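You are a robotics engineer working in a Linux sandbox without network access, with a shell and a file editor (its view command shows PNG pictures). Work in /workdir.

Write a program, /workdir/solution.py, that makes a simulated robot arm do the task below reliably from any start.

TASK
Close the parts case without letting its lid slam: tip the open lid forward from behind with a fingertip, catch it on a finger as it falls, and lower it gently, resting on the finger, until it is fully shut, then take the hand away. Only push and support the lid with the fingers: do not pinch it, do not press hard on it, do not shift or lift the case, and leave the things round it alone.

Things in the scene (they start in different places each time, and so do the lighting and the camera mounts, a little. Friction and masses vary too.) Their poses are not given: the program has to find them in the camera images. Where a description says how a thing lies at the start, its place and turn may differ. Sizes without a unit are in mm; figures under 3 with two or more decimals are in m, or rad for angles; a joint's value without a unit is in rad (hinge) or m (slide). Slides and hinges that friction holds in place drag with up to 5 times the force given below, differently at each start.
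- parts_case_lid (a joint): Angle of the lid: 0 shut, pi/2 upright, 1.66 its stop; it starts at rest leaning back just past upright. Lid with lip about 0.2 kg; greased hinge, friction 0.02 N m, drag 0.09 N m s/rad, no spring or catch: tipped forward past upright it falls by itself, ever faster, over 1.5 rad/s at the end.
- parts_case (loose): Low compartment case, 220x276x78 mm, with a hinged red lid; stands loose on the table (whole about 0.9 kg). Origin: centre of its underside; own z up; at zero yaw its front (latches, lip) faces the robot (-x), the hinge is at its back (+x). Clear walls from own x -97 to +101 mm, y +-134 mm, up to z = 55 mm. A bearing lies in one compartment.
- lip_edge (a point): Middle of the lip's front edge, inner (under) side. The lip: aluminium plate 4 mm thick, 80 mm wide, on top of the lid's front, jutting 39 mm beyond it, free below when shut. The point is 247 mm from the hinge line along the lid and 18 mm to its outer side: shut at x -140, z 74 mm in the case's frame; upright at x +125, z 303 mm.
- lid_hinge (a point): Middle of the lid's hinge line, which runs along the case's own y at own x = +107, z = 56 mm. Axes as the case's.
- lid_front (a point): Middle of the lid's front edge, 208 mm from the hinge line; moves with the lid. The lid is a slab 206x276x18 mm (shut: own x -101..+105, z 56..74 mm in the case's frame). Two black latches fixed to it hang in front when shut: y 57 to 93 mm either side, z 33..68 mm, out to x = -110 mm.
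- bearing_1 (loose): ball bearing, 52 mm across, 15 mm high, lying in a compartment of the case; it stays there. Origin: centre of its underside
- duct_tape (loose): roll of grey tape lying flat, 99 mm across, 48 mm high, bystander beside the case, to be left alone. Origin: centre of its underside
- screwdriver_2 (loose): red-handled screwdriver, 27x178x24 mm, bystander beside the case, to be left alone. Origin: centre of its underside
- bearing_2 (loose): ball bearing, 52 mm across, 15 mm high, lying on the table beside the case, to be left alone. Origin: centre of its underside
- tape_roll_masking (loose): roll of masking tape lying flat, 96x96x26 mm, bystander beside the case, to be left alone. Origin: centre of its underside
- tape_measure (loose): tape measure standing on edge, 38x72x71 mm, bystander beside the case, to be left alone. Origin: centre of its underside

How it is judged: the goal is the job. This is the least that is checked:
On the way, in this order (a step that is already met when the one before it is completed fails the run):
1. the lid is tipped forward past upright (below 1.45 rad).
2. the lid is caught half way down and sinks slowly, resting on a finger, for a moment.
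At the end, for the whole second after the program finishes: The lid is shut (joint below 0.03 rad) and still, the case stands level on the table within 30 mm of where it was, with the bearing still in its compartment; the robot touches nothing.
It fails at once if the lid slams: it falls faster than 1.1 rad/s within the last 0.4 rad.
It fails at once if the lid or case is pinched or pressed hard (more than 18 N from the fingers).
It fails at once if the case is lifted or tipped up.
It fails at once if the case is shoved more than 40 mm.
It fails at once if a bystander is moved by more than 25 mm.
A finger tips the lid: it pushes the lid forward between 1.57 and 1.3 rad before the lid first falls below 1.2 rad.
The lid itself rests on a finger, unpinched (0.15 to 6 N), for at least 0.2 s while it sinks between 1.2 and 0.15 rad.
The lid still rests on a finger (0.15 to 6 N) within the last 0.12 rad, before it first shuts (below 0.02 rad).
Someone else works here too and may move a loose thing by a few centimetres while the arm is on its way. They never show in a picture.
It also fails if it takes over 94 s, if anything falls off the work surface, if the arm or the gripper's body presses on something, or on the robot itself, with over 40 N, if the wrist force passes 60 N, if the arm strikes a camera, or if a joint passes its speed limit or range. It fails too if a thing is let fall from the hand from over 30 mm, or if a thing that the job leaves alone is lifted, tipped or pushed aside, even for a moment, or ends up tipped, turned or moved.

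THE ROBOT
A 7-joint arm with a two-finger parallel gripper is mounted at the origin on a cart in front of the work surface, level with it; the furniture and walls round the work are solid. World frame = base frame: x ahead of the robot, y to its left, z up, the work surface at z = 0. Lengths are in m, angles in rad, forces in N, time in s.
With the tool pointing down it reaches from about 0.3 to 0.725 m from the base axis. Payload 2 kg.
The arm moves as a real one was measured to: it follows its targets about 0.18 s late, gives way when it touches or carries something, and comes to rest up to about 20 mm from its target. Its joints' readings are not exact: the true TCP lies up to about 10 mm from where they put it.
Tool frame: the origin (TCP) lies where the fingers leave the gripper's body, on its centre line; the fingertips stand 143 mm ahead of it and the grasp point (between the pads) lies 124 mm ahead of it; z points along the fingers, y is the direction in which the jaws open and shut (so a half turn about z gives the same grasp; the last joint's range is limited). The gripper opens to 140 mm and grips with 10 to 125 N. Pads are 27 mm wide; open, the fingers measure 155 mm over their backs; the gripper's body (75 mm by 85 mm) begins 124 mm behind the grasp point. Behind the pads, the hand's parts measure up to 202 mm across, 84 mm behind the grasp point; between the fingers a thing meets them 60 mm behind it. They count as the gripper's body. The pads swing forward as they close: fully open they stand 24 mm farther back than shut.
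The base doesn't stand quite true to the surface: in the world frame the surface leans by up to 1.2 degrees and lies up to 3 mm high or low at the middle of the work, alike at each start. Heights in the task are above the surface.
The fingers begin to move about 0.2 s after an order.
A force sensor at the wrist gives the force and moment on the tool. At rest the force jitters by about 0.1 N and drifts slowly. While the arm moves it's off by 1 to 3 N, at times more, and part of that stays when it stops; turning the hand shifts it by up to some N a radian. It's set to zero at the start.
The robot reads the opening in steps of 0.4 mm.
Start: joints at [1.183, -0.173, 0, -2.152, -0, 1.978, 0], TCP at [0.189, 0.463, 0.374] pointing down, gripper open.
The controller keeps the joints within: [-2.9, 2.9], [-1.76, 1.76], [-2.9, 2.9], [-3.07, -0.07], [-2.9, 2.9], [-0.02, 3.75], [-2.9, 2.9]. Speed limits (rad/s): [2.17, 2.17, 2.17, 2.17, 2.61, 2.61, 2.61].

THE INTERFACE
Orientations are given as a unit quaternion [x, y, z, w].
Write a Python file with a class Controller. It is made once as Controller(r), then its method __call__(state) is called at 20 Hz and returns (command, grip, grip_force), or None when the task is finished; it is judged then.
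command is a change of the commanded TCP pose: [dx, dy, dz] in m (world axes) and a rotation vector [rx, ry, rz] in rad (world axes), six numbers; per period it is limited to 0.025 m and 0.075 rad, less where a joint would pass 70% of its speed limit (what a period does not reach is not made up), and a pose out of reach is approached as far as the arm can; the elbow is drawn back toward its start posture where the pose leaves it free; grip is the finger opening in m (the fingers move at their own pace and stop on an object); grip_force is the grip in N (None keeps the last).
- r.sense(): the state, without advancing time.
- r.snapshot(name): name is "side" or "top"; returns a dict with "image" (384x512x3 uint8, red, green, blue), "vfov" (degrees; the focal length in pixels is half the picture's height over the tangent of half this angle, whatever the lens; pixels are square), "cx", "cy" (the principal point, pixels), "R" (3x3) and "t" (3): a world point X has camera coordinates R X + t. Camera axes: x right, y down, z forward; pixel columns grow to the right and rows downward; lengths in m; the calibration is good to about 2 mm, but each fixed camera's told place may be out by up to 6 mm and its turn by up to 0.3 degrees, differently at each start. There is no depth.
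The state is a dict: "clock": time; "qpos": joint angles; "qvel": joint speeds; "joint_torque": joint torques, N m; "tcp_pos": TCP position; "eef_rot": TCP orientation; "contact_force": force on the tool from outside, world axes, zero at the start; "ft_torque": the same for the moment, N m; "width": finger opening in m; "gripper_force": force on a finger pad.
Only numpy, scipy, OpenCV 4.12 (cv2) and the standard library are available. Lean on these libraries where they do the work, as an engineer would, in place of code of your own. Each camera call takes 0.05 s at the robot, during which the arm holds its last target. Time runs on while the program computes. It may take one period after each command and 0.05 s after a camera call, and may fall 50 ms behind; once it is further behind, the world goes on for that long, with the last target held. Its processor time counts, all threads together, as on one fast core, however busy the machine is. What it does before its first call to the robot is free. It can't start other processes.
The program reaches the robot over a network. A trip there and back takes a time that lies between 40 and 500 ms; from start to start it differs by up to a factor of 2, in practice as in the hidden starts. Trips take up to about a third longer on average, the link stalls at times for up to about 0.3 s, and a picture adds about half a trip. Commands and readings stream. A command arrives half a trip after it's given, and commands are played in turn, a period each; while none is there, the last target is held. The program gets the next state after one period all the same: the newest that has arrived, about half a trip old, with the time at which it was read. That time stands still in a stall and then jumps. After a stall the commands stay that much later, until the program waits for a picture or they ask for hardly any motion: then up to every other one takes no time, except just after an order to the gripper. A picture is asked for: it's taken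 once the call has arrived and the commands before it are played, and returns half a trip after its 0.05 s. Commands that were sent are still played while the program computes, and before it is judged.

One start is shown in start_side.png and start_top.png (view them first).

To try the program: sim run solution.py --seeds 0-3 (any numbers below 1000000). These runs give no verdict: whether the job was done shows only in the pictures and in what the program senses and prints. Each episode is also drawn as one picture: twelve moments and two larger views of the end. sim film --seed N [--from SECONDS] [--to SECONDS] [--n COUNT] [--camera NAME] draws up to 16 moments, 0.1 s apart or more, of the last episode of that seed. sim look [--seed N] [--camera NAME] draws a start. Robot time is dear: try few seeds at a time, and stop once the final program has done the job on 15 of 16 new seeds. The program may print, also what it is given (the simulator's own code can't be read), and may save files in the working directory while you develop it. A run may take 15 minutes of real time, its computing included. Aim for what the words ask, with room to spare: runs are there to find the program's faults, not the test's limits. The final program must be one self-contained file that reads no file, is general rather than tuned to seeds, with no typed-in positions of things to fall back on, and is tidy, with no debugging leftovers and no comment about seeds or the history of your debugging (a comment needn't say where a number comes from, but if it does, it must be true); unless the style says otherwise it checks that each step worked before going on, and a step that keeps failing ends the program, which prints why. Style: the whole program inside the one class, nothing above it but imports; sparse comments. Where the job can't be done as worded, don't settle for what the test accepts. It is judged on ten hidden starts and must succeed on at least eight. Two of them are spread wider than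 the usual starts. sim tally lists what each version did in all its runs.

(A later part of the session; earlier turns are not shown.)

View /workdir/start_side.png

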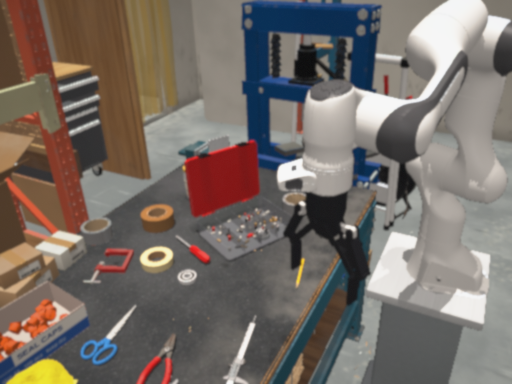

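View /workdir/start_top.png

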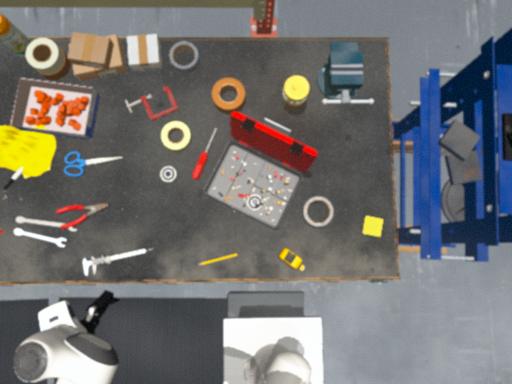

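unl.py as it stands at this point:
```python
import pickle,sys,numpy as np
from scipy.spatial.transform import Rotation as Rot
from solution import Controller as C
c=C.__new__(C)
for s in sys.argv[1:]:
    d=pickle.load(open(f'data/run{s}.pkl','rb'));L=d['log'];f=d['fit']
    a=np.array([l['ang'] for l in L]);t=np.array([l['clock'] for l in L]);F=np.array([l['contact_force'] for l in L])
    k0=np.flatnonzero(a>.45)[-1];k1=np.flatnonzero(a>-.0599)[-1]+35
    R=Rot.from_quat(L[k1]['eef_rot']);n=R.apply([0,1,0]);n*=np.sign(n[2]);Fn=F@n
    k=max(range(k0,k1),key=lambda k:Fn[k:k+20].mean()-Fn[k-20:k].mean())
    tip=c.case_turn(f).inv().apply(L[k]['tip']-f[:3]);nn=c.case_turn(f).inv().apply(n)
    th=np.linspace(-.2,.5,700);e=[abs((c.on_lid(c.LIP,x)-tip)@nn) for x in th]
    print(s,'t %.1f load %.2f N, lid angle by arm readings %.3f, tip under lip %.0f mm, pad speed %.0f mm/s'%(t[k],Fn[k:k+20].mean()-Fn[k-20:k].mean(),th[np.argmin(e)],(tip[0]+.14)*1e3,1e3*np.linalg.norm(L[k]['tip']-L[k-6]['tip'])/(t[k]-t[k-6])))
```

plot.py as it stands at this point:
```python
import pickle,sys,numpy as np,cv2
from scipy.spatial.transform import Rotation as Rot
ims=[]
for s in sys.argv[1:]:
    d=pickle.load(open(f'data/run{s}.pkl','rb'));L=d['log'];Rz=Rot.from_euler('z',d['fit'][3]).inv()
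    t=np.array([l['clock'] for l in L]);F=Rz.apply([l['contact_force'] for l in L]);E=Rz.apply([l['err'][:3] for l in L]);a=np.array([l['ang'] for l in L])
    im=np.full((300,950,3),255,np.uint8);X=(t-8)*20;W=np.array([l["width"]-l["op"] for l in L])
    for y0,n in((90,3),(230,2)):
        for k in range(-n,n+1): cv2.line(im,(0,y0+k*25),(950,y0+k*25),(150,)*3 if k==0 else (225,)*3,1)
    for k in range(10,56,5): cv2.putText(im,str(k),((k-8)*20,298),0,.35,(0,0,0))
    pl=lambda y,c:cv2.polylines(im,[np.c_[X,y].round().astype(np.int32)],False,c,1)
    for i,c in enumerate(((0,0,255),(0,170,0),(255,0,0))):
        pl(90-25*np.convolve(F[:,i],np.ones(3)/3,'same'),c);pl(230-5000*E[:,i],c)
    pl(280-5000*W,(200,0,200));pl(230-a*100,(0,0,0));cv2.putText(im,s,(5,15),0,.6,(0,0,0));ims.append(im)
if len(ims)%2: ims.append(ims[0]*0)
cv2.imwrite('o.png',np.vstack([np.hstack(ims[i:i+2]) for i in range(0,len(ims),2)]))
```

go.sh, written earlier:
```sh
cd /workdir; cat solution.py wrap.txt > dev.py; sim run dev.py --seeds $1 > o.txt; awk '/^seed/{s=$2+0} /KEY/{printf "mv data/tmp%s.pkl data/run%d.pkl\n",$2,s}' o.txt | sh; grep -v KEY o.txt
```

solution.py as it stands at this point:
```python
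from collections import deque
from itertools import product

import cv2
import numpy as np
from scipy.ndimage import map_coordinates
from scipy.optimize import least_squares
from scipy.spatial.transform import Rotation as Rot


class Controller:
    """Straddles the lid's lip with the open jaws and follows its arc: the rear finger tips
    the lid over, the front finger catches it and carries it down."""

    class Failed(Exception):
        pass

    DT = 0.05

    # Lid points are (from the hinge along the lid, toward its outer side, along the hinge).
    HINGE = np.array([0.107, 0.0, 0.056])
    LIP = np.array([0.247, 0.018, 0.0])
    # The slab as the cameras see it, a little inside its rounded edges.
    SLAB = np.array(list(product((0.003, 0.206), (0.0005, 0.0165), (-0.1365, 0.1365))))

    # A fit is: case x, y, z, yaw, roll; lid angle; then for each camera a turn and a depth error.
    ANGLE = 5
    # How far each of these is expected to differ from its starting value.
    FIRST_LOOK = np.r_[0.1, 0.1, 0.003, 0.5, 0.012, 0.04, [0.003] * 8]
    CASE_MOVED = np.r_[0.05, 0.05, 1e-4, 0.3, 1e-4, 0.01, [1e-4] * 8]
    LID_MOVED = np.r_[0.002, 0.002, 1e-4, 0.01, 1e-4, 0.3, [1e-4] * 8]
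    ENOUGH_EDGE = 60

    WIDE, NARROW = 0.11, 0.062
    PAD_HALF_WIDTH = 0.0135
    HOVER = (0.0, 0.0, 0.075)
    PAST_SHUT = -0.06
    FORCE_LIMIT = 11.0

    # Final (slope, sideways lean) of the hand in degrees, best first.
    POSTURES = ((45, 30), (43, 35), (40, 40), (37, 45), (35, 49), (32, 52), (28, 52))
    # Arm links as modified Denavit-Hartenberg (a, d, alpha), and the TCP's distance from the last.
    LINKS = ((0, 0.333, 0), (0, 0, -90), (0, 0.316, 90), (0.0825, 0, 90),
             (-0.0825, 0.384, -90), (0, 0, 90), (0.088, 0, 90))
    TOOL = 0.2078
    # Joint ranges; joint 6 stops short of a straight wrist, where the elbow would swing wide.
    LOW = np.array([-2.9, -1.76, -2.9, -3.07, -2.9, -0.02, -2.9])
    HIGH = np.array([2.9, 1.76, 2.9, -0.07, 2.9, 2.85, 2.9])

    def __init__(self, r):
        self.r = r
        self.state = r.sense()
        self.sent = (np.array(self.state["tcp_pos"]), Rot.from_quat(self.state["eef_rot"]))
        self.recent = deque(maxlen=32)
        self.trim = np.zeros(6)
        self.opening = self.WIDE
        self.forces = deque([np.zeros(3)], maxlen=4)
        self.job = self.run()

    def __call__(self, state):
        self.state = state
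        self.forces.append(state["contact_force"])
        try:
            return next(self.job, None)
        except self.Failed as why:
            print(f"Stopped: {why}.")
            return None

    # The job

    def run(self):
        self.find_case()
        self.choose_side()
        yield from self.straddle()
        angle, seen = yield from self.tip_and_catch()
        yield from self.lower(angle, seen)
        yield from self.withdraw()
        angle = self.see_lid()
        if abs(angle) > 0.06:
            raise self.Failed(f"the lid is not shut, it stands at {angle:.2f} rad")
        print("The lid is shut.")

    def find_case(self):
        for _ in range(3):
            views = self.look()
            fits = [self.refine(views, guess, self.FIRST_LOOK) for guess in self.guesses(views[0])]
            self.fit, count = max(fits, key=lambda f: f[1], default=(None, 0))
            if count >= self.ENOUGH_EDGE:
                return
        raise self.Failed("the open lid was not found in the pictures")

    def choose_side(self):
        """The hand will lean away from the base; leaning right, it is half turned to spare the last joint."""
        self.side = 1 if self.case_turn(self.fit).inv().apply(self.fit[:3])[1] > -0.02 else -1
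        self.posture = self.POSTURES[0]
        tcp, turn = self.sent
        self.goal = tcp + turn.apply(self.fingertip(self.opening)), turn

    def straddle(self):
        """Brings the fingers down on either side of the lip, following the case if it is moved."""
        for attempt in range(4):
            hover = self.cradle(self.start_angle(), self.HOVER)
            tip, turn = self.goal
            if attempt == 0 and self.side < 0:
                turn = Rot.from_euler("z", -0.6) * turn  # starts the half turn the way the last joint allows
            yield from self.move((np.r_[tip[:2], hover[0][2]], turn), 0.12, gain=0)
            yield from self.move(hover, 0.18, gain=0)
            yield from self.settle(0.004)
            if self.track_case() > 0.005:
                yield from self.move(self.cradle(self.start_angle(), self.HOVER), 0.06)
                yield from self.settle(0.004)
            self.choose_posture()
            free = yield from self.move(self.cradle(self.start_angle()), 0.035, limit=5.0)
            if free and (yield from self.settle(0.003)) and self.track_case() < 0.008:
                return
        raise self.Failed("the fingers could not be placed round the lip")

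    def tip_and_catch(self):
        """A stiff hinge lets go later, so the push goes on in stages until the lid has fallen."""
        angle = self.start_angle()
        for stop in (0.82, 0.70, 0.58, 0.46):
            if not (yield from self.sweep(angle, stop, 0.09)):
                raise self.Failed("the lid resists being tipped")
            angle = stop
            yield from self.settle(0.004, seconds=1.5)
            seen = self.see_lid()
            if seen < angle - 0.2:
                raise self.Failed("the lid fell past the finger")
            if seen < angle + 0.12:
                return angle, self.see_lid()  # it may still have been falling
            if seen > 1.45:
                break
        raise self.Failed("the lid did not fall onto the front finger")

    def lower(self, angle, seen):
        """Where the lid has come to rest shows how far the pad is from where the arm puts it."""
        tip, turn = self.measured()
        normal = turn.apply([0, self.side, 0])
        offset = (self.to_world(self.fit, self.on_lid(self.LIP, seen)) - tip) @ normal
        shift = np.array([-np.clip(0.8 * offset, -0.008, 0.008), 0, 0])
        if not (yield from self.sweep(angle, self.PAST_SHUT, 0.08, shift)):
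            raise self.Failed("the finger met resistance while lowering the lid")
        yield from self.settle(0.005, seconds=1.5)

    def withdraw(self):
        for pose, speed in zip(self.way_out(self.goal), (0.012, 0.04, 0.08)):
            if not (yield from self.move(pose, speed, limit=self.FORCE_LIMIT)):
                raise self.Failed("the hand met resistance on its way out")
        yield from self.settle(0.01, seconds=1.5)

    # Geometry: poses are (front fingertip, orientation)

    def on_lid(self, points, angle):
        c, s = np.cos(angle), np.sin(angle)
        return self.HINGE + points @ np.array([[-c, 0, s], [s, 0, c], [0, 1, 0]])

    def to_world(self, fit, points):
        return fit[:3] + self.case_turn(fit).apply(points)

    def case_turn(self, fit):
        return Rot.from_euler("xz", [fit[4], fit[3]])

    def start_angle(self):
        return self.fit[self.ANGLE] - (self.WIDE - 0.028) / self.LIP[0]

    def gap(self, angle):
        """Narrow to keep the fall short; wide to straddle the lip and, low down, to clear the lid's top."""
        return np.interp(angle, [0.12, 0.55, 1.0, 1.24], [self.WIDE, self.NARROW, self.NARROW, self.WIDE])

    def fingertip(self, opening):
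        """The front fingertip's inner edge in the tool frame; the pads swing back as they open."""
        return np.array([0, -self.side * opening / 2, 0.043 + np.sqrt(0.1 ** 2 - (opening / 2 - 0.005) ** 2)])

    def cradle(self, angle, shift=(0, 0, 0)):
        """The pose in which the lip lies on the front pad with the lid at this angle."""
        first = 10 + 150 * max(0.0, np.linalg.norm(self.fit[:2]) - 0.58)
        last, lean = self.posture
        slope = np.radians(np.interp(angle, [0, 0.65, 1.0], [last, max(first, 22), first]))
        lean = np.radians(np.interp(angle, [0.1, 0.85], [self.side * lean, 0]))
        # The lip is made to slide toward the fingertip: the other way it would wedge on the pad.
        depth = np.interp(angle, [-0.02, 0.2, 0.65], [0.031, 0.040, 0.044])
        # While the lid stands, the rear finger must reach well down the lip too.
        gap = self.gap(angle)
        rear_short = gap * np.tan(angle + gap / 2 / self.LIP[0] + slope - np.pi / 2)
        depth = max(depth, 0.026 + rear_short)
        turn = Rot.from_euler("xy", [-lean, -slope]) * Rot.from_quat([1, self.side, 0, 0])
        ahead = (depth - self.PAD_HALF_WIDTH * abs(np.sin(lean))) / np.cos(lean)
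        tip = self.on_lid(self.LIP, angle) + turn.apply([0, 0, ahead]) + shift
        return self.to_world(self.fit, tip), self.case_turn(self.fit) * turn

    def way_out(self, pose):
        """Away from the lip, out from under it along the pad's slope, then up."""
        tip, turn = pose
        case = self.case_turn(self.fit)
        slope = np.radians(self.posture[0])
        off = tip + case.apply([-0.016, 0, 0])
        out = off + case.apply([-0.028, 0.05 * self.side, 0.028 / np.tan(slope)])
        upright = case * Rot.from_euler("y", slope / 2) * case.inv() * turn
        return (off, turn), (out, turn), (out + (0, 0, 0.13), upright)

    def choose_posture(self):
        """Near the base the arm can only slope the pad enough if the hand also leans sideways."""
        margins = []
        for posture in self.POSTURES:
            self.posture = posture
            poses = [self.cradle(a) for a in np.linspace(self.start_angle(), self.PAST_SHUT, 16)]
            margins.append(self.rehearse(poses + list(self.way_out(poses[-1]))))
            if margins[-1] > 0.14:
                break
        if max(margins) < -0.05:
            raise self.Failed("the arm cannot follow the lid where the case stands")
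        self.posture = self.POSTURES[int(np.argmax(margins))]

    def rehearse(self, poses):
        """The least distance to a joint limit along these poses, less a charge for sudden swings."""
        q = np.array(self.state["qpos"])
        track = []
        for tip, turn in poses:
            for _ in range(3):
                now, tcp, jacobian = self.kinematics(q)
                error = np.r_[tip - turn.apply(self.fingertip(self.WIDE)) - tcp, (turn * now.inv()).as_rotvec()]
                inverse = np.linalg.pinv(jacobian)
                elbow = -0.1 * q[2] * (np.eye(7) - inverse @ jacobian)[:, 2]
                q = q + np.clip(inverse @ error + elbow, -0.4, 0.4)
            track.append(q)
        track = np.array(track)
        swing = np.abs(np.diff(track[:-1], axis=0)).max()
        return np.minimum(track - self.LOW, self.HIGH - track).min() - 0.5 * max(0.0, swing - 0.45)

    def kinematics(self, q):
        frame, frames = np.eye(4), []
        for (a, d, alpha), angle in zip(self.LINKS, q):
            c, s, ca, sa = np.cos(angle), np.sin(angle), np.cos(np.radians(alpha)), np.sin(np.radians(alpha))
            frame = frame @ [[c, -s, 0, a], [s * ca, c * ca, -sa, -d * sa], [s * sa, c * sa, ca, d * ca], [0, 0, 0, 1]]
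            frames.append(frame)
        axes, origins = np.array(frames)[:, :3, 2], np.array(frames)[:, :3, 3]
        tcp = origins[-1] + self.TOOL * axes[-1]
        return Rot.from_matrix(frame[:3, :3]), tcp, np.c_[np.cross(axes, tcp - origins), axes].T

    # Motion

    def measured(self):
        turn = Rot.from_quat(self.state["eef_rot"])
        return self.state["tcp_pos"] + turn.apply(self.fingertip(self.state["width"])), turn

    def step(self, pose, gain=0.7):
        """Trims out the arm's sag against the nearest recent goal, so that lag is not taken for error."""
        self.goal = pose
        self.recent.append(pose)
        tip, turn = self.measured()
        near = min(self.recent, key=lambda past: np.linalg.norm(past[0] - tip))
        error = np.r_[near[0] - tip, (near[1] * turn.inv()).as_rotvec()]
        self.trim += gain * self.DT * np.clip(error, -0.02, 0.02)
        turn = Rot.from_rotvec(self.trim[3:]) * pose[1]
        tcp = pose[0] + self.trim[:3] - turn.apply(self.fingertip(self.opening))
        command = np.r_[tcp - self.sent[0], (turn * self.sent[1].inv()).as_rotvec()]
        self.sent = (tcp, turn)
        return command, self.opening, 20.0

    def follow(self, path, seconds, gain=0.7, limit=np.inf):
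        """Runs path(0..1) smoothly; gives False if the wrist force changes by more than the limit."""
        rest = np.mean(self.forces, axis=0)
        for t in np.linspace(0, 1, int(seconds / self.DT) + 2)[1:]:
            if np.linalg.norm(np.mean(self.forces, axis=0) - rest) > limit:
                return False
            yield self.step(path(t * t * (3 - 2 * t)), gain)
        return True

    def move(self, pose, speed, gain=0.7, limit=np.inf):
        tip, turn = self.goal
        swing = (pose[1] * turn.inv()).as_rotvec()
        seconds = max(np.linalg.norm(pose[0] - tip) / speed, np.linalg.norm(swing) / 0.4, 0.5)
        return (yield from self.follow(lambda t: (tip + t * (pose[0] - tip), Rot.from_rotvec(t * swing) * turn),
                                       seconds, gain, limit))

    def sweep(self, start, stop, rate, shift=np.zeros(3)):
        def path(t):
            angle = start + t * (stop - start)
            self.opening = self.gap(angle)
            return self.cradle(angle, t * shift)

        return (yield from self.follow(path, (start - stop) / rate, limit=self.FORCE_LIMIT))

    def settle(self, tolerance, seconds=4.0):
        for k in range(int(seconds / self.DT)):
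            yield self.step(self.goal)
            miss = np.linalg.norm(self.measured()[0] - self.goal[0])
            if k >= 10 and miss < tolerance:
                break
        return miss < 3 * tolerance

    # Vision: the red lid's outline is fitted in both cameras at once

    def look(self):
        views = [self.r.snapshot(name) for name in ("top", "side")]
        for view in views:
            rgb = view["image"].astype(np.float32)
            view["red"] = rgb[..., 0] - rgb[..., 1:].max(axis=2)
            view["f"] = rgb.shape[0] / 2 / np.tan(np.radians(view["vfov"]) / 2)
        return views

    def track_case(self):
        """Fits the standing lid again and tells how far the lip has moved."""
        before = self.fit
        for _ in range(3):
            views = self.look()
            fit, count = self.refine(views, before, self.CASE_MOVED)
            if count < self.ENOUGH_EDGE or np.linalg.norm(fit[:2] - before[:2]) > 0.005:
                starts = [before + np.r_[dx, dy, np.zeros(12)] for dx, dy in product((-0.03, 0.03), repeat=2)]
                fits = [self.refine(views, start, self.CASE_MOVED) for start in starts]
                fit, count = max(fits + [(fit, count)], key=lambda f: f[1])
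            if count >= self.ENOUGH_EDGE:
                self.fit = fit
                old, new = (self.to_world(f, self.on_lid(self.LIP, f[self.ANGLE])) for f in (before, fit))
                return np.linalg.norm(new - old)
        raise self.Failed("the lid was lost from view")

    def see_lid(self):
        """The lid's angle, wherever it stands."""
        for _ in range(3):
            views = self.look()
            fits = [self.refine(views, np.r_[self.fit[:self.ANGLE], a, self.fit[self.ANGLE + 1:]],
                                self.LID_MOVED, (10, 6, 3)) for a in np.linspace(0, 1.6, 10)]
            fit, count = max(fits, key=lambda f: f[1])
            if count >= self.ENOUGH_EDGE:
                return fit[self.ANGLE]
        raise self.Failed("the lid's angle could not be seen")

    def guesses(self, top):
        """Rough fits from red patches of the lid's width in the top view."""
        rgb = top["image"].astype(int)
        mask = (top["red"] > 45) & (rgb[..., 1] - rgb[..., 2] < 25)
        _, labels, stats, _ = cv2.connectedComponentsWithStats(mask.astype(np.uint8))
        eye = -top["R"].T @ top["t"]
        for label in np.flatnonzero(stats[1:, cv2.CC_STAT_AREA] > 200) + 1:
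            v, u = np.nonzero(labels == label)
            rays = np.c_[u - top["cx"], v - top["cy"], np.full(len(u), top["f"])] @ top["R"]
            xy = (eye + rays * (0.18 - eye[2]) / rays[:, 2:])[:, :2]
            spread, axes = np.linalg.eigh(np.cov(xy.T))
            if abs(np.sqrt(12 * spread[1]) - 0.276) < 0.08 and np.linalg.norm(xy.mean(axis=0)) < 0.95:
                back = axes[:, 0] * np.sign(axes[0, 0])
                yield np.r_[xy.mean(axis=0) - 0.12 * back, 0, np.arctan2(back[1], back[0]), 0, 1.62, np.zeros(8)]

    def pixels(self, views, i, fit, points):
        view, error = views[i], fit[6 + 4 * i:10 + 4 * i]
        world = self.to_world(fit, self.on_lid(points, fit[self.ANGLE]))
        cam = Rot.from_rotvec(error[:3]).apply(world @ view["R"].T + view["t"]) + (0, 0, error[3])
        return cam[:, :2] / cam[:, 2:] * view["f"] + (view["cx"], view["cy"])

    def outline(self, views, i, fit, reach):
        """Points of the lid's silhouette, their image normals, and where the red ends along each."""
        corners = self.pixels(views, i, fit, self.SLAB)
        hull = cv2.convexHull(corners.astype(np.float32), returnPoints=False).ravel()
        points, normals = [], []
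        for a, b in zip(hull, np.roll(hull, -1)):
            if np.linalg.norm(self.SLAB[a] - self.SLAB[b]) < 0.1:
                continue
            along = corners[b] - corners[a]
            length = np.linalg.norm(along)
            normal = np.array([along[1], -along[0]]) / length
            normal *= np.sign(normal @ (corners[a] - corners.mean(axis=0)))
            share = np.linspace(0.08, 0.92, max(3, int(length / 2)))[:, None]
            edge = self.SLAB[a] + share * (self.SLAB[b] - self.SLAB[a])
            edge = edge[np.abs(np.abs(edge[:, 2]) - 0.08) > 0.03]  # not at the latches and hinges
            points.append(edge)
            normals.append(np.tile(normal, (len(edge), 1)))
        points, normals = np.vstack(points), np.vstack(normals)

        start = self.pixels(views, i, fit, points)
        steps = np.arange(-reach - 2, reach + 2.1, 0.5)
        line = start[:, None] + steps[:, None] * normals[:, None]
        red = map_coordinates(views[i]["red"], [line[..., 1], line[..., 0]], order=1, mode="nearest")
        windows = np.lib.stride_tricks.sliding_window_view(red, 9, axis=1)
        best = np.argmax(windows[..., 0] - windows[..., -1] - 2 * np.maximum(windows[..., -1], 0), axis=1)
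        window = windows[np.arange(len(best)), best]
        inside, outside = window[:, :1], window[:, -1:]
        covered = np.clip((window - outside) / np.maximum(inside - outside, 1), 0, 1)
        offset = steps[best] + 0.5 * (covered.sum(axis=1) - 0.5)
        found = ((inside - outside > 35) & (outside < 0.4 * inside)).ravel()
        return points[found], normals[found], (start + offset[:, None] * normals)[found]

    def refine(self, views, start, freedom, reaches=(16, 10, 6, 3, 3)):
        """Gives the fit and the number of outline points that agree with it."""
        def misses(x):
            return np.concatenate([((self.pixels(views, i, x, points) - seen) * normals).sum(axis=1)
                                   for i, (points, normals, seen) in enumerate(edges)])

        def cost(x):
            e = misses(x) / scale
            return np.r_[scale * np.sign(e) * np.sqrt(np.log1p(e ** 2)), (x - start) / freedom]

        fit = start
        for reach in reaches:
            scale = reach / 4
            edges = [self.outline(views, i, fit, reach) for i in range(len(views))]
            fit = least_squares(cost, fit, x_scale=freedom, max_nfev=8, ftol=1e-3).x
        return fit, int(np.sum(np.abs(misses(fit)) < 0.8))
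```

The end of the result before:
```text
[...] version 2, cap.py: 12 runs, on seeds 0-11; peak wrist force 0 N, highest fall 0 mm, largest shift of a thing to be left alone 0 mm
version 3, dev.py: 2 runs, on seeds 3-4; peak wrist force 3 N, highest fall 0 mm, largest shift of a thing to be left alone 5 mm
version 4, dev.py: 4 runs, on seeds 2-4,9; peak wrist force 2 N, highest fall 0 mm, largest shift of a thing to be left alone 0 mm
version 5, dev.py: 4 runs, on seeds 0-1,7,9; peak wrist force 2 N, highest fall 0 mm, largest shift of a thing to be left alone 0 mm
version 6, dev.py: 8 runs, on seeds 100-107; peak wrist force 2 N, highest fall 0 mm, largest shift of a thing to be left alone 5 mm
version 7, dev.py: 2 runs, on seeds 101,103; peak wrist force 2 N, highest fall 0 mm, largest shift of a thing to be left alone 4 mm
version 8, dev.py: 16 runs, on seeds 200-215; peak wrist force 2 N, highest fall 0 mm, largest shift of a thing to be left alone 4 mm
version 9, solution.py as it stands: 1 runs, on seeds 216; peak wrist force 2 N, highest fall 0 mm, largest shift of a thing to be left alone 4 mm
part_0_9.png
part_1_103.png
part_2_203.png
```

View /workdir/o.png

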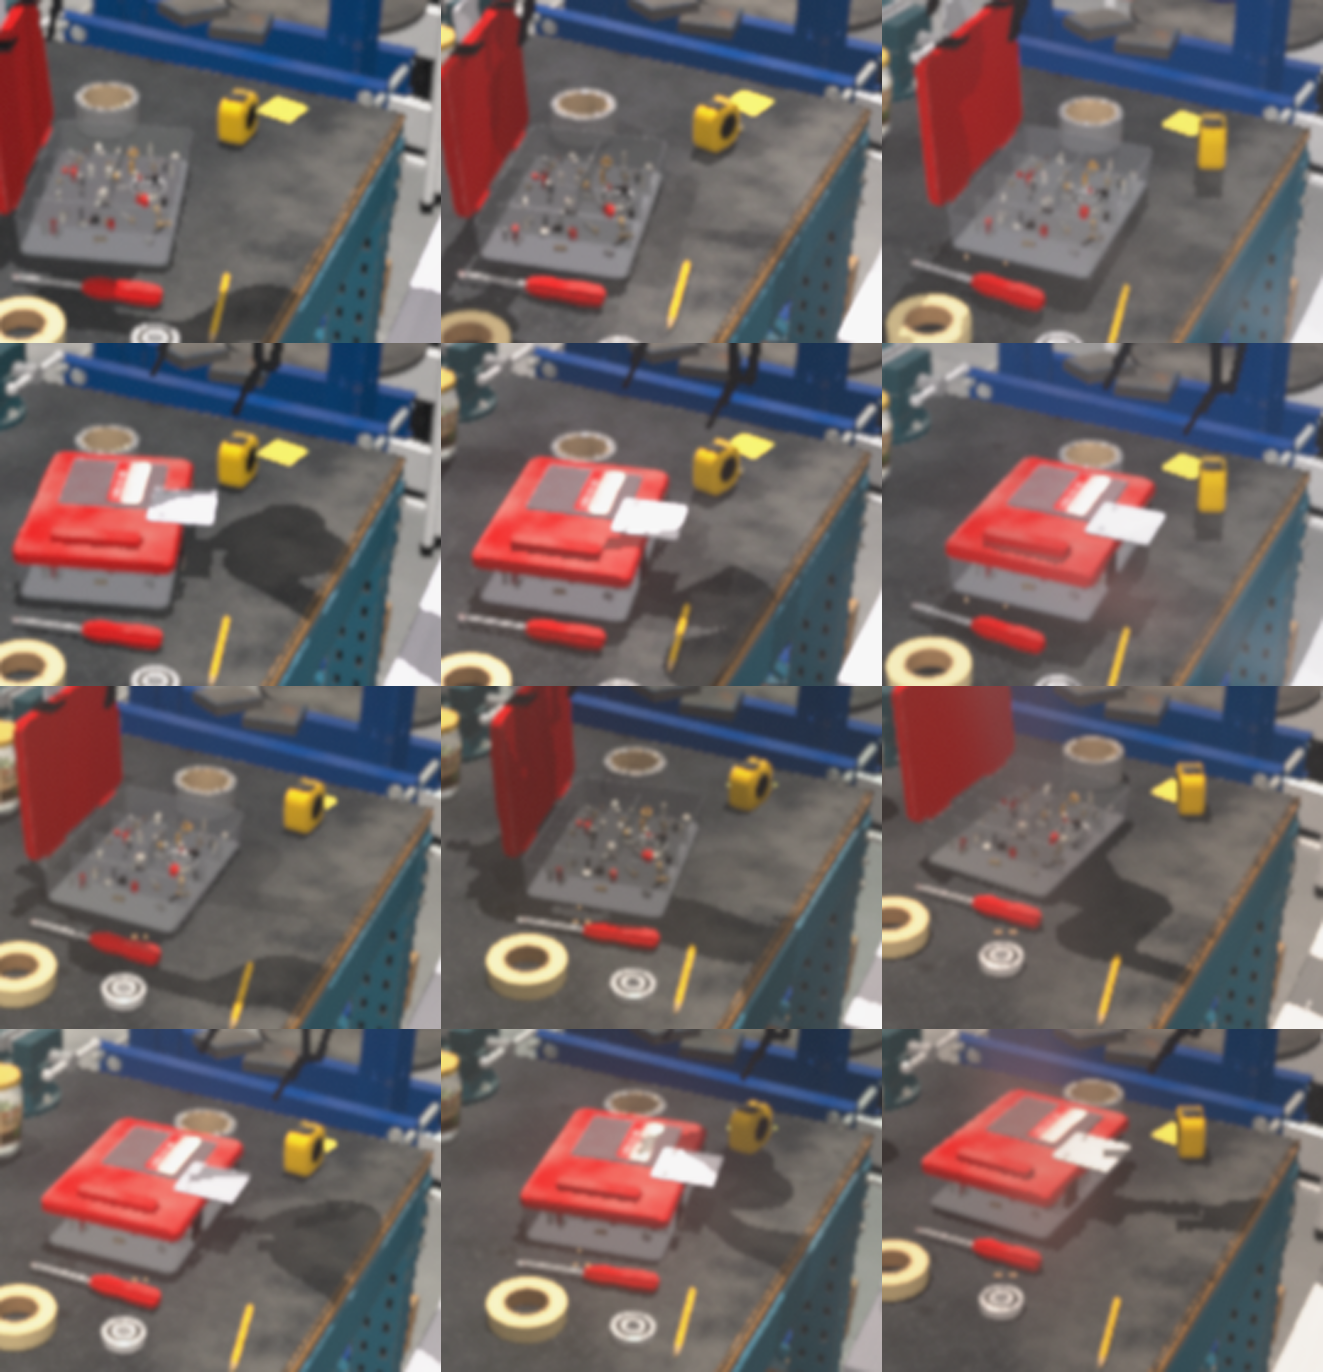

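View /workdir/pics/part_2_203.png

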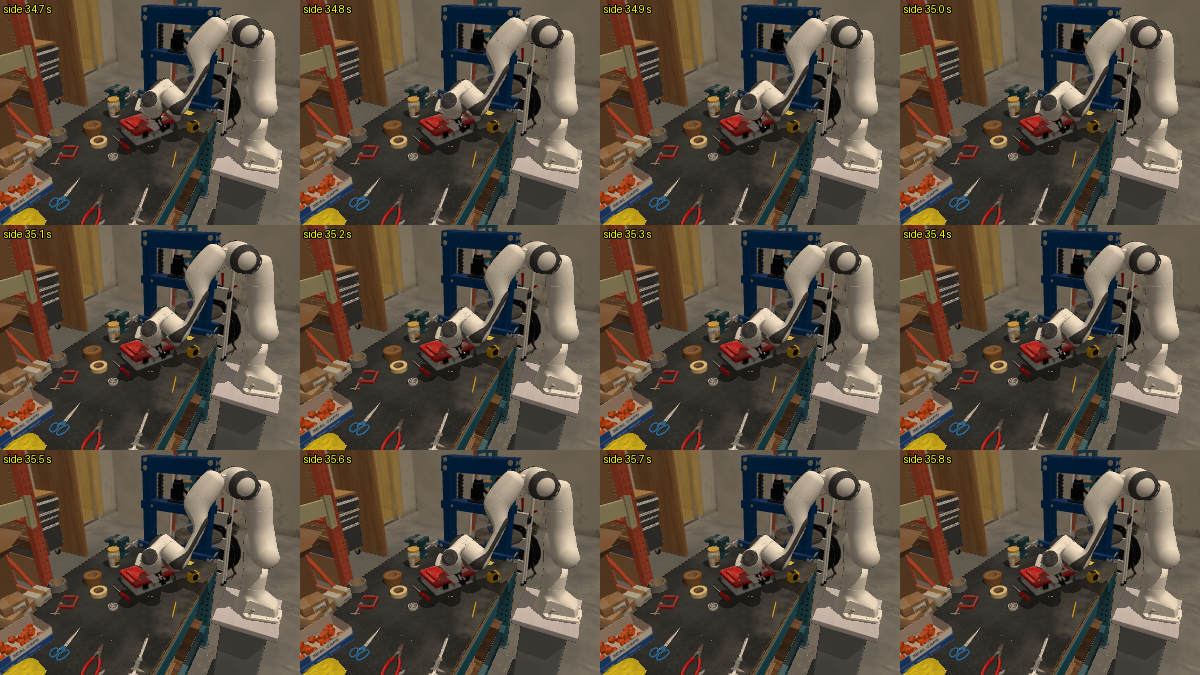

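```bash
cd /workdir; cat > mech.py <<'E'
import pickle,sys,numpy as np
from scipy.spatial.transform import Rotation as Rot
from solution import Controller as C
np.set_printoptions(precision=1,suppress=True,linewidth=200)
c=C.__new__(C)
for s in sys.argv[1:]:
    d=pickle.load(open(f'data/run{s}.pkl','rb'));L=d['log'];f=d['fit'];Ri=c.case_turn(f).inv()
    a=np.array([l['ang'] for l in L]);F=Ri.apply([l['contact_force'] for l in L])
    k0=np.flatnonzero(a>.45)[-1];k1=np.flatnonzero(a>-.0599)[-1]+25;F0=F[k1:k1+20].mean(0);print(s)
    for k in range(k0,k1,6):
        R=Ri*Rot.from_quat(L[k]['eef_rot']);n=R.apply([0,1,0]);tip=Ri.apply(L[k]['tip']-f[:3])
        th=np.linspace(-.2,.7,900);t=th[np.argmin([abs((c.on_lid(c.LIP,x)-tip)@n) for x in th])]
        p=R.inv().apply(c.on_lid(c.LIP,t)-tip)*1e3;u=np.cross(n*np.sign(n[2]),[0,1,0]);v=(c.on_lid(c.LIP,t)-tip)*1e3
        print(' th %.2f depth %.1f lat %.1f'%(t,abs(v@u),v[1]),'pad',p[[0,2]],'F',F[k-3:k+3].mean(0)-F0,'err',Ri.apply(L[k]['err'][:3])*1e3,'trim',L[k]['trim'][:3]*1e3,(L[k]['qpos']*100).round())
E
python mech.py 213 215 214
```

```text
213
 th 0.52 depth 41.5 lat -9.2 pad [ -0.6 -42.5] F [-0.2 -0.3 -0.5] err [-0.   0.2 -0.2] trim [1.2 3.2 5.2] [   8.  -35.  -25. -266.   55.  264.   83.]
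 th 0.49 depth 40.6 lat -10.4 pad [ -0.3 -41.9] F [-0.2 -0.2 -0.4] err [ 0.3 -0.1 -0.3] trim [1.2 3.2 5.2] [  11.  -36.  -29. -268.   62.  266.   74.]
 th 0.46 depth 40.0 lat -11.4 pad [ -0.1 -41.6] F [-0.4 -0.3 -0.5] err [ 0.7 -0.4 -0. ] trim [1.3 3.1 5.1] [  14.  -36.  -33. -269.   69.  267.   66.]
 th 0.42 depth 38.6 lat -12.9 pad [  0.5 -40.7] F [ 0.   0.1 -0.6] err [ 1.1 -0.9 -1.1] trim [1.5 3.  5. ] [  17.  -36.  -37. -271.   78.  267.   56.]
 th 0.39 depth 37.0 lat -14.2 pad [  1.3 -39.6] F [-0.1 -0.3 -0.5] err [ 2.  -1.5 -1.6] trim [1.9 2.7 4.8] [  19.  -36.  -41. -272.   86.  268.   46.]
 th 0.35 depth 35.2 lat -15.2 pad [  1.9 -38.3] F [-0.2 -0.1 -0.7] err [ 3.2 -2.  -1.1] trim [2.5 2.4 4.5] [  22.  -36.  -45. -273.   95.  268.   35.]
 th 0.32 depth 34.8 lat -15.1 pad [  1.4 -37.9] F [-0.6  0.2 -0.4] err [ 3.3 -1.2 -0.8] trim [3.2 2.1 4.2] [  23.  -35.  -47. -274.  103.  268.   25.]
 th 0.28 depth 34.2 lat -15.4 pad [  1.2 -37.5] F [-0.4 -0.2 -0.6] err [ 3.6 -0.5 -1.1] trim [3.9 2.  3.9] [  23.  -33.  -49. -274.  111.  266.   15.]
 th 0.23 depth 32.8 lat -17.6 pad [  3.  -37.1] F [-0.6 -0.5 -0.6] err [ 4.6 -1.7 -1.3] trim [4.7 1.9 3.6] [  23.  -30.  -50. -274.  118.  263.    6.]
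 th 0.20 depth 31.7 lat -19.1 pad [  3.8 -36.8] F [-0.5 -0.2 -0.8] err [ 4.9 -2.4 -2.2] trim [5.8 1.5 3.3] [  21.  -27.  -50. -273.  124.  259.   -2.]
 th 0.17 depth 30.8 lat -19.7 pad [  3.7 -36.4] F [-0.8  0.2 -0.6] err [ 4.8 -2.9 -1.9] trim [6.9 1.  2.9] [  18.  -23.  -50. -272.  129.  253.  -10.]
 th 0.14 depth 30.0 lat -20.2 pad [  3.6 -36. ] F [-0.8  0.3 -0.7] err [ 4.8 -3.3 -1.5] trim [7.9 0.4 2.5] [  15.  -20.  -50. -271.  132.  248.  -15.]
 th 0.11 depth 28.8 lat -20.4 pad [  3.3 -35.2] F [-1.2  0.9 -0.5] err [ 4.5 -3.5 -1.8] trim [ 8.9 -0.3  2.2] [  10.  -16.  -48. -270.  136.  242.  -22.]
 th 0.08 depth 28.7 lat -19.9 pad [  2.3 -34.9] F [-1.1  0.7 -0.5] err [ 4.  -3.6 -0.7] trim [ 9.9 -1.   2. ] [   5.  -12.  -46. -269.  139.  237.  -28.]
 th 0.06 depth 29.7 lat -18.5 pad [  0.5 -35. ] F [-1.5  0.8 -0.6] err [ 2.8 -2.9 -0.2] trim [10.6 -1.6  1.9] [   1.  -10.  -42. -269.  143.  235.  -34.]
 th 0.04 depth 30.9 lat -16.6 pad [ -1.7 -35.1] F [-1.6  0.9 -0.6] err [ 1.1 -1.7 -0.3] trim [11.  -2.1  1.9] [  -4.   -8.  -39. -269.  146.  233.  -39.]
 th 0.02 depth 32.3 lat -14.7 pad [ -4.  -35.3] F [-1.7  1.  -0.6] err [-0.4 -0.2  0.1] trim [11.1 -2.2  1.9] [  -7.   -6.  -36. -269.  149.  232.  -43.]
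 th 0.01 depth 34.8 lat -11.6 pad [ -7.6 -35.9] F [-0.4  0.1  0.1] err [-2.9  2.6  0.5] trim [10.7 -2.   1.9] [ -11.   -5.  -33. -269.  152.  231.  -47.]
 th 0.01 depth 36.0 lat -9.6 pad [ -9.8 -36. ] F [-0.2 -0.1 -0.1] err [-4.1  4.4  0.2] trim [ 9.8 -1.2  1.9] [ -14.   -4.  -30. -269.  154.  231.  -49.]
 th -0.01 depth 36.0 lat -9.7 pad [ -9.6 -36. ] F [-0.3 -0.  -0. ] err [-4.   4.3  0.1] trim [ 8.9 -0.4  1.9] [ -17.   -3.  -27. -269.  155.  231.  -50.]
 th -0.02 depth 35.5 lat -10.3 pad [ -8.8 -35.9] F [-0.2 -0.1 -0. ] err [-3.4  3.7  0.1] trim [8.1 0.4 2. ] [ -20.   -2.  -24. -269.  156.  231.  -51.]
 th -0.03 depth 35.1 lat -11.4 pad [ -7.7 -36.1] F [ 0.   0.1 -0.2] err [-2.9  2.6 -0. ] trim [7.4 1.  2. ] [ -22.   -2.  -22. -269.  156.  231.  -51.]
 th -0.03 depth 34.8 lat -12.0 pad [ -7.  -36.1] F [-0.1  0.  -0.1] err [-2.6  2.   0.5] trim [6.8 1.4 2. ] [ -23.   -2.  -20. -269.  156.  231.  -51.]
 th -0.03 depth 34.6 lat -12.8 pad [ -6.3 -36.3] F [-0.1  0.  -0.1] err [-2.5  1.2  0.9] trim [6.2 1.7 2.2] [ -25.   -1.  -18. -269.  156.  231.  -51.]
 th -0.03 depth 34.7 lat -13.1 pad [ -6.  -36.6] F [-0.   0.1 -0.1] err [-2.5  0.9  0.9] trim [5.7 1.9 2.4] [ -27.   -1.  -16. -269.  156.  231.  -51.]
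215
 th 0.51 depth 39.2 lat -9.2 pad [ -0.  -40.2] F [-0.3  0.2 -0.3] err [-0.4  0.2 -0.1] trim [1.9 1.  6.2] [  -6.  -28.  -21. -259.   59.  264.   81.]
 th 0.48 depth 38.1 lat -10.2 pad [  0.2 -39.4] F [-0.5 -0.1 -0.7] err [-0.   0.  -0.1] trim [1.9 1.  6.2] [  -3.  -28.  -25. -261.   67.  265.   71.]
 th 0.44 depth 36.8 lat -11.2 pad [  0.5 -38.5] F [-0.4 -0.1 -0.7] err [ 0.3 -0.1 -0.5] trim [1.9 1.  6.1] [  -1.  -28.  -28. -263.   75.  266.   62.]
 th 0.40 depth 34.6 lat -12.4 pad [  1.2 -36.7] F [-0.3 -0.  -0.5] err [ 1.1 -0.4 -1.2] trim [2.1 0.9 6. ] [   1.  -28.  -32. -264.   84.  266.   51.]
 th 0.37 depth 32.6 lat -13.2 pad [  1.8 -35.1] F [-0.2 -0.2 -0.8] err [ 2.5 -0.6 -0.7] trim [2.4 0.8 5.8] [   3.  -28.  -35. -266.   93.  266.   41.]
 th 0.34 depth 30.6 lat -13.2 pad [  1.9 -33.3] F [-0.2  0.2 -0.7] err [ 3.2  0.  -1.1] trim [3.  0.7 5.5] [   4.  -28.  -37. -267.  102.  266.   31.]
 th 0.30 depth 30.0 lat -13.5 pad [  1.9 -32.8] F [-0.4  0.  -0.7] err [ 2.8  0.7 -1.6] trim [3.7 0.8 5.2] [   4.  -27.  -38. -267.  110.  265.   21.]
 th 0.26 depth 29.2 lat -14.5 pad [  2.4 -32.5] F [-0.7 -0.2 -0.3] err [ 3.2  0.5 -0.6] trim [4.3 0.9 5. ] [   4.  -25.  -39. -267.  116.  263.   13.]
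 th 0.21 depth 26.9 lat -16.5 pad [  4.4 -31.3] F [-0.1 -0.4 -0.8] err [ 4.2 -0.6 -1.7] trim [5.  0.9 4.7] [   2.  -22.  -40. -267.  123.  260.    4.]
 th 0.19 depth 25.6 lat -17.5 pad [  5.4 -30.5] F [-0.2 -0.3 -0.8] err [ 4.9 -1.2 -1.8] trim [6.1 0.6 4.3] [   1.  -21.  -40. -267.  125.  258.    1.]
 th 0.14 depth 22.9 lat -18.4 pad [  6.1 -28.8] F [-0.6  0.3 -0.8] err [ 5.1 -1.6 -2.2] trim [7.1 0.2 3.9] [  -3.  -17.  -40. -266.  132.  250.  -10.]
 th 0.13 depth 22.3 lat -19.1 pad [  6.5 -28.7] F [-0.4  0.3 -0.8] err [ 4.9 -2.3 -1.9] trim [ 8.1 -0.3  3.5] [  -5.  -15.  -39. -266.  134.  246.  -14.]
 th 0.09 depth 20.9 lat -19.7 pad [  6.8 -27.9] F [-0.7  0.5 -0.8] err [ 4.7 -2.8 -1.6] trim [ 9.1 -0.9  3.1] [ -10.  -11.  -38. -265.  138.  241.  -21.]
 th 0.06 depth 20.1 lat -20.1 pad [  7.  -27.6] F [-0.8  0.9 -0.6] err [ 4.3 -3.6 -0.8] trim [10.  -1.6  2.8] [ -14.   -8.  -36. -264.  140.  237.  -26.]
 th 0.04 depth 20.5 lat -19.4 pad [  5.9 -27.6] F [-1.6  1.2 -0.6] err [ 2.9 -3.6 -0.6] trim [10.7 -2.4  2.7] [ -17.   -6.  -34. -264.  144.  234.  -31.]
 th 0.02 depth 21.9 lat -17.6 pad [  3.7 -27.8] F [-1.8  1.2 -0.7] err [ 1.1 -2.3  0.4] trim [11.1 -3.1  2.7] [ -21.   -4.  -31. -264.  147.  233.  -37.]
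 th -0.00 depth 23.2 lat -15.7 pad [  1.5 -28. ] F [-1.7  1.  -0.7] err [-0.8 -1.1  0.4] trim [11.1 -3.4  2.7] [ -24.   -2.  -28. -264.  150.  232.  -41.]
 th -0.02 depth 23.9 lat -14.6 pad [  0.2 -28. ] F [-1.1  0.8 -0.7] err [-2.1 -0.4  0.4] trim [10.7 -3.5  2.8] [ -27.   -1.  -26. -265.  152.  231.  -45.]
 th -0.02 depth 25.8 lat -11.4 pad [ -3.3 -28. ] F [-0.3  0.1 -0.2] err [-3.8  2.7  0.5] trim [10.1 -3.2  2.9] [ -30.   -0.  -24. -265.  154.  231.  -47.]
 th -0.02 depth 26.9 lat -9.7 pad [ -5.1 -28.2] F [-0.2 -0.2  0. ] err [-5.   4.3 -0. ] trim [ 9.1 -2.3  2.9] [ -33.    1.  -21. -265.  156.  231.  -49.]
 th -0.04 depth 26.8 lat -10.0 pad [ -4.8 -28.2] F [-0.3 -0.2 -0.1] err [-4.9  4.   0.1] trim [ 8.1 -1.4  2.9] [ -35.    1.  -19. -265.  157.  231.  -50.]
 th -0.04 depth 26.6 lat -10.6 pad [ -4.1 -28.3] F [-0.2 -0.1  0.1] err [-4.7  3.4  0.1] trim [ 7.1 -0.6  3. ] [ -36.    2.  -17. -265.  157.  231.  -51.]
 th -0.05 depth 26.0 lat -11.8 pad [ -2.9 -28.4] F [-0.  -0.2  0. ] err [-4.4  2.2  0.2] trim [6.2 0.  3. ] [ -38.    2.  -15. -265.  158.  231.  -51.]
 th -0.05 depth 25.3 lat -12.9 pad [ -1.6 -28.3] F [-0.  -0.1 -0.1] err [-3.8  1.1 -0. ] trim [5.4 0.4 3. ] [ -40.    2.  -14. -265.  158.  231.  -51.]
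 th -0.06 depth 24.9 lat -13.7 pad [ -0.7 -28.4] F [-0.1 -0.   0.1] err [-3.4  0.3  0.1] trim [4.6 0.5 3. ] [ -41.    2.  -13. -265.  158.  231.  -51.]
214
 th 0.55 depth 40.2 lat -6.8 pad [ -1.8 -40.8] F [-0.3 -0.3 -0.5] err [ 0.1  1.9 -0.1] trim [2.9 4.5 6. ] [   0.  -42.  -26. -268.   48.  253.   72.]
 th 0.51 depth 39.0 lat -8.7 pad [ -0.7 -39.9] F [-0.1 -0.3 -0.5] err [0.8 0.9 0. ] trim [3.  4.8 6. ] [   2.  -43.  -30. -270.   54.  254.   65.]
 th 0.48 depth 38.1 lat -10.3 pad [  0.1 -39.5] F [-0.2 -0.5 -0.5] err [ 0.6  0.1 -0.8] trim [3.1 4.9 5.9] [   4.  -43.  -33. -272.   59.  254.   58.]
 th 0.44 depth 36.4 lat -12.6 pad [  1.6 -38.5] F [-0.  -0.3 -0.6] err [ 1.3 -1.3 -1. ] trim [3.3 4.8 5.8] [   5.  -43.  -37. -273.   65.  255.   49.]
 th 0.41 depth 35.2 lat -14.0 pad [  2.7 -37.8] F [-0.1 -0.5 -0.4] err [ 2.2 -2.3 -0.8] trim [3.7 4.5 5.5] [   6.  -43.  -39. -274.   69.  255.   43.]
 th 0.38 depth 33.6 lat -15.6 pad [  3.8 -36.8] F [-0.1 -0.2 -0.5] err [ 2.4 -3.2 -1.7] trim [4.3 3.9 5.1] [   8.  -43.  -43. -276.   76.  255.   35.]
 th 0.34 depth 33.5 lat -16.3 pad [  3.7 -37.1] F [-0.6  0.7 -0.3] err [ 2.2 -2.9 -0.8] trim [4.9 3.4 4.8] [   9.  -41.  -46. -277.   83.  255.   24.]
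 th 0.29 depth 32.9 lat -16.7 pad [  3.5 -36.7] F [-0.4  0.5 -0.7] err [ 2.1 -2.3 -0.8] trim [5.5 2.9 4.6] [  10.  -39.  -49. -277.   90.  253.   15.]
 th 0.25 depth 32.0 lat -17.6 pad [  4.1 -36.3] F [-0.2 -0.4 -0.5] err [ 2.4 -2.3 -0.9] trim [6.  2.6 4.4] [  10.  -36.  -50. -277.   96.  252.    7.]
 th 0.21 depth 31.3 lat -19.0 pad [  4.7 -36.3] F [-0.9 -0.8 -0.3] err [ 2.7 -2.8 -0.7] trim [6.6 2.1 4.2] [   9.  -33.  -52. -276.  101.  248.   -1.]
 th 0.18 depth 30.6 lat -20.2 pad [  5.1 -36.3] F [-1.2 -0.6 -0.2] err [ 2.6 -3.5 -0.8] trim [7.2 1.6 4. ] [   7.  -29.  -52. -275.  106.  244.   -8.]
 th 0.16 depth 29.7 lat -21.2 pad [  5.4 -36.1] F [-0.5 -0.  -0.5] err [ 2.2 -4.4 -0.7] trim [7.8 0.8 3.8] [   5.  -25.  -52. -274.  110.  239.  -14.]
 th 0.12 depth 27.8 lat -21.3 pad [  5.3 -34.6] F [-0.2  0.6 -0.8] err [ 2.5 -4.5 -0.7] trim [ 8.5 -0.1  3.6] [   1.  -20.  -52. -272.  114.  233.  -22.]
 th 0.10 depth 26.4 lat -20.8 pad [  4.6 -33.3] F [-0.5  0.6 -0.6] err [ 2.4 -4.  -0.8] trim [ 9.1 -0.8  3.4] [  -3.  -16.  -50. -270.  117.  227.  -28.]
 th 0.07 depth 25.8 lat -19.3 pad [  3.4 -32. ] F [-0.5  1.1 -0.4] err [ 2.1 -3.1 -0.2] trim [ 9.7 -1.4  3.4] [  -7.  -13.  -48. -270.  119.  224.  -33.]
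 th 0.04 depth 25.3 lat -17.5 pad [  1.9 -30.7] F [-0.5  0.9 -0.6] err [ 1.5 -2.   0.2] trim [10.2 -1.9  3.4] [ -12.  -10.  -44. -270.  123.  222.  -38.]
 th 0.02 depth 25.2 lat -16.3 pad [  1. -30.] F [-0.6  1.  -0.6] err [ 1.  -1.3  0.1] trim [10.5 -2.1  3.4] [ -16.   -8.  -42. -270.  125.  221.  -42.]
 th -0.00 depth 25.3 lat -14.7 pad [ -0.4 -29.2] F [-0.6  1.  -0.8] err [ 0.1 -0.3 -0.3] trim [10.6 -2.2  3.4] [ -20.   -6.  -38. -270.  127.  220.  -46.]
 th -0.02 depth 25.2 lat -13.1 pad [ -1.6 -28.4] F [-0.4  0.8 -0.7] err [-0.4  0.9 -0.1] trim [10.5 -2.1  3.4] [ -24.   -5.  -35. -270.  129.  220.  -48.]
 th -0.02 depth 26.1 lat -12.1 pad [ -2.8 -28.6] F [-0.2  0.2 -0.2] err [-1.1  1.9 -0.2] trim [10.3 -1.9  3.4] [ -27.   -4.  -32. -270.  130.  220.  -50.]
 th -0.03 depth 27.1 lat -10.9 pad [ -4.2 -28.9] F [-0.1 -0.1 -0.2] err [-2.   3.1 -0. ] trim [ 9.9 -1.4  3.4] [ -30.   -3.  -29. -270.  132.  220.  -51.]
 th -0.04 depth 27.3 lat -11.4 pad [ -3.9 -29.3] F [-0.1 -0.  -0.1] err [-2.2  2.6  0.2] trim [ 9.3 -0.9  3.4] [ -33.   -3.  -26. -270.  133.  220.  -52.]
 th -0.04 depth 27.7 lat -11.8 pad [ -3.7 -29.9] F [ 0.1 -0.1 -0. ] err [-2.3  2.2  0.1] trim [ 8.8 -0.5  3.4] [ -35.   -2.  -23. -270.  133.  220.  -53.]
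 th -0.05 depth 27.7 lat -12.3 pad [ -3.3 -30.1] F [ 0.  -0.1  0. ] err [-2.4  1.7 -0. ] trim [ 8.2 -0.1  3.4] [ -37.   -2.  -21. -270.  133.  220.  -53.]
 th -0.04 depth 28.0 lat -12.7 pad [ -3.1 -30.5] F [ 0. -0.  0.] err [-2.5  1.3 -0.2] trim [7.6 0.1 3.4] [ -39.   -2.  -19. -270.  133.  220.  -53.]
```

```bash
cd /workdir; cp solution.py v8.py; python - <<'E'
s=open('solution.py').read()
def R(a,b):
    global s
    assert s.count(a)==1,a
    s=s.replace(a,b)
R('''        if not (yield from self.sweep(angle, self.PAST_SHUT, 0.08, shift)):''','''        if not (yield from self.sweep(angle, self.PAST_SHUT, 0.058, self.steady_finish, shift)):''')
R('self.sweep(angle, stop, 0.09)','self.sweep(angle, stop, 0.09, self.smooth)')
R('''    def follow(self, path, seconds, gain=0.7, limit=np.inf):
        """Runs path(0..1) smoothly; gives''','''    def smooth(self, t):
        return t * t * (3 - 2 * t)

    def steady_finish(self, t):
        """No slowing near the end: the arm would catch up on its lag and nudge the case."""
        return np.interp(t, [0, 0.04, 0.24, 1], [0, 0.03, 0.4, 1])

    def follow(self, path, seconds, pace, gain=0.7, limit=np.inf):
        """Runs path(0..1); gives''')
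R('path(t * t * (3 - 2 * t))','path(pace(t))')
R('seconds, gain, limit))','seconds, self.smooth, gain, limit))')
R('def sweep(self, start, stop, rate, shift','def sweep(self, start, stop, rate, pace, shift')
R('(start - stop) / rate, limit','(start - stop) / rate, pace, limit')
open('solution.py','w').write(s)
E
sh go.sh 101,213,215,216 | grep -v -e drawn -e printed: -e " case " | sed 's/peaks (.*limit)://'; sim tally | tail -1; python unl.py 101 213 215 216; python plot.py 101 213 215 216
```

View /workdir/o.png

```text
seed 101: ran (47.01 s, 1.14 s of it while the program computed)
   {'wrist_N': 2.78, 'joint_speed': 0.32}
    t=20.0 lid 0.812 (hand 0.82) n=107 shift [-0.6  2.3 -1.8]
    t=20.0 lid 0.812 (hand 0.82) n=107 shift [-0.7  2.3 -2.2]
    t=44.0 lid -0.009 (hand -0.06) n=148 shift [2.1 1.7 9.3]
    The lid is shut.
    side -1 (45, 30) q3 0.34 q4 -2.69 q6 2.63 q7 1.41
seed 213: ran (49.45 s, 1.02 s of it while the program computed)
   {'wrist_N': 2.38, 'joint_speed': 0.33}
    t=22.0 lid 0.782 (hand 0.82) n=106 shift [ 0.1  0.6 -0.9]
    t=22.0 lid 0.782 (hand 0.82) n=107 shift [ 0.1  0.7 -0.7]
    t=46.2 lid -0.007 (hand -0.06) n=150 shift [3.7 0.1 9.6]
    The lid is shut.
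    side -1 (45, 30) q3 0.39 q4 -2.73 q6 2.67 q7 1.44
seed 215: ran (47.93 s, 1.04 s of it while the program computed)
   {'wrist_N': 2.69, 'joint_speed': 0.33}
    t=20.6 lid 0.831 (hand 0.82) n=92 shift [ 0.2  2.  -8.8]
    t=20.6 lid 0.832 (hand 0.82) n=94 shift [ 0.1  1.9 -9.6]
    t=44.7 lid -0.008 (hand -0.06) n=149 shift [ 2.5  0.6 10.3]
    The lid is shut.
    side -1 (45, 30) q3 0.32 q4 -2.69 q6 2.66 q7 1.44
seed 216: ran (47.29 s, 1.14 s of it while the program computed)
   {'wrist_N': 2.66, 'joint_speed': 0.32}
    t=19.9 lid 0.800 (hand 0.82) n=99 shift [-0.5  1.9 -1.2]
    t=19.9 lid 0.801 (hand 0.82) n=101 shift [-0.5  2.  -0.9]
    t=44.0 lid -0.005 (hand -0.06) n=150 shift [ 3.   1.4 10.2]
    The lid is shut.
    side -1 (45, 30) q3 0.36 q4 -2.70 q6 2.63 q7 1.41
4 run
The program as it stands hasn't run.
101 t 36.6 load 0.73 N, lid angle by arm readings 0.030, tip under lip 22 mm, pad speed 8 mm/s
213 t 39.4 load 0.69 N, lid angle by arm readings 0.033, tip under lip 27 mm, pad speed 9 mm/s
215 t 38.6 load 0.79 N, lid angle by arm readings -0.014, tip under lip 18 mm, pad speed 11 mm/s
216 t 30.3 load 0.76 N, lid angle by arm readings 0.294, tip under lip 39 mm, pad speed 14 mm/s
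```

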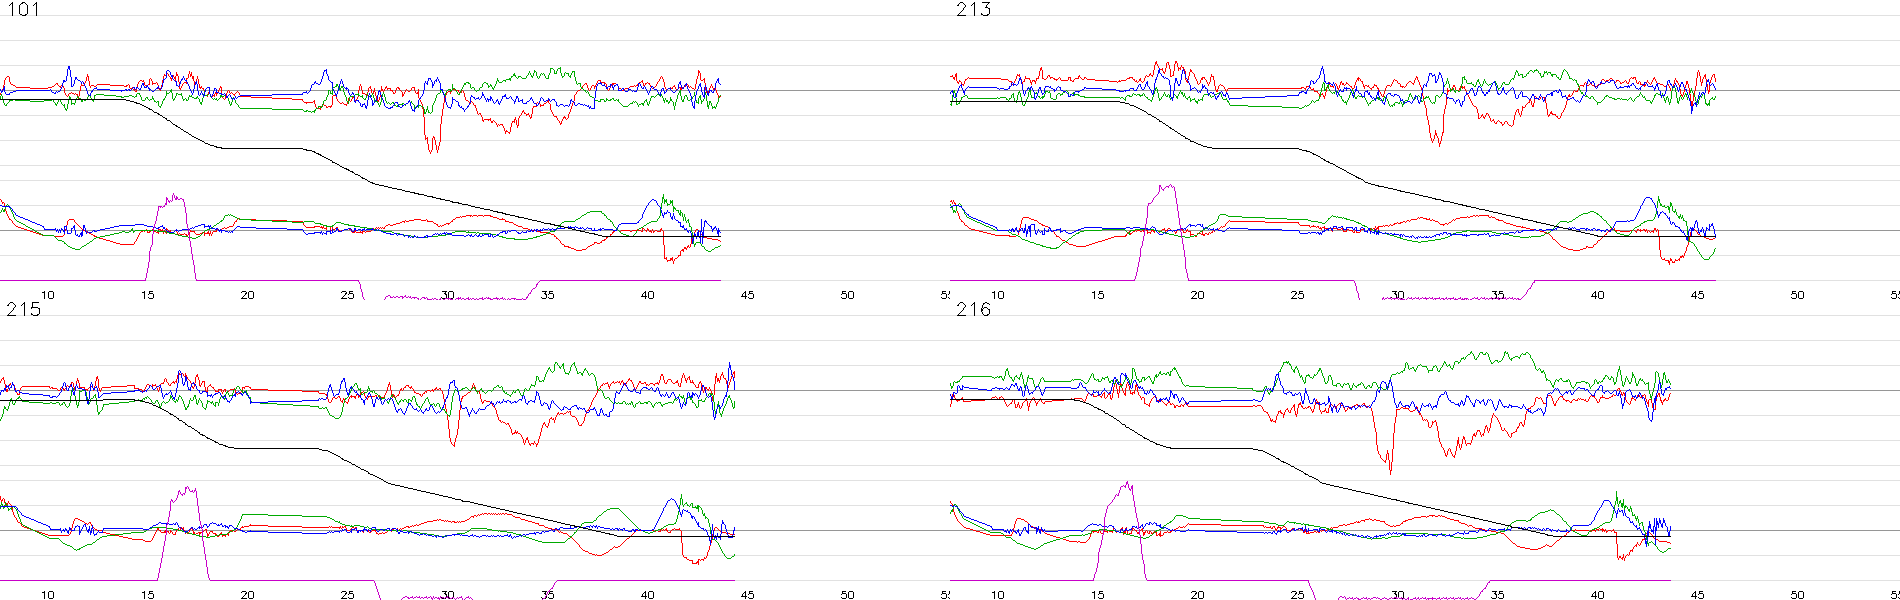

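```bash
cd /workdir; cp v8.py solution.py; sim tally | tail -4; mkdir -p devtools; mv an.py bund.py by.py cap.py cmp.py df.py fit0.py fit1.py ik.py ik2.py kin.py mech.py mont.py off.py ov.py ov2.py plot.py pv.py res.py sv.py sw.py unl.py v1.py v8.py dev.py go.sh wrap.txt o.txt o.png p1.png a.png m_*.png data devtools/; ls; grep -n "print\|open(" solution.py
```

```text
version 7, dev.py: 2 runs, on seeds 101,103; peak wrist force 2 N, highest fall 0 mm, largest shift of a thing to be left alone 4 mm
version 8, dev.py: 16 runs, on seeds 200-215; peak wrist force 2 N, highest fall 0 mm, largest shift of a thing to be left alone 4 mm
version 9, solution.py as it stands: 1 runs, on seeds 216; peak wrist force 2 N, highest fall 0 mm, largest shift of a thing to be left alone 4 mm
version 10, dev.py: 4 runs, on seeds 101,213,215-216; peak wrist force 3 N, highest fall 0 mm, largest shift of a thing to be left alone 4 mm
devtools
pics
solution.py
start_side.png
start_top.png
66:            print(f"Stopped: {why}.")
81:        print("The lid is shut.")
```

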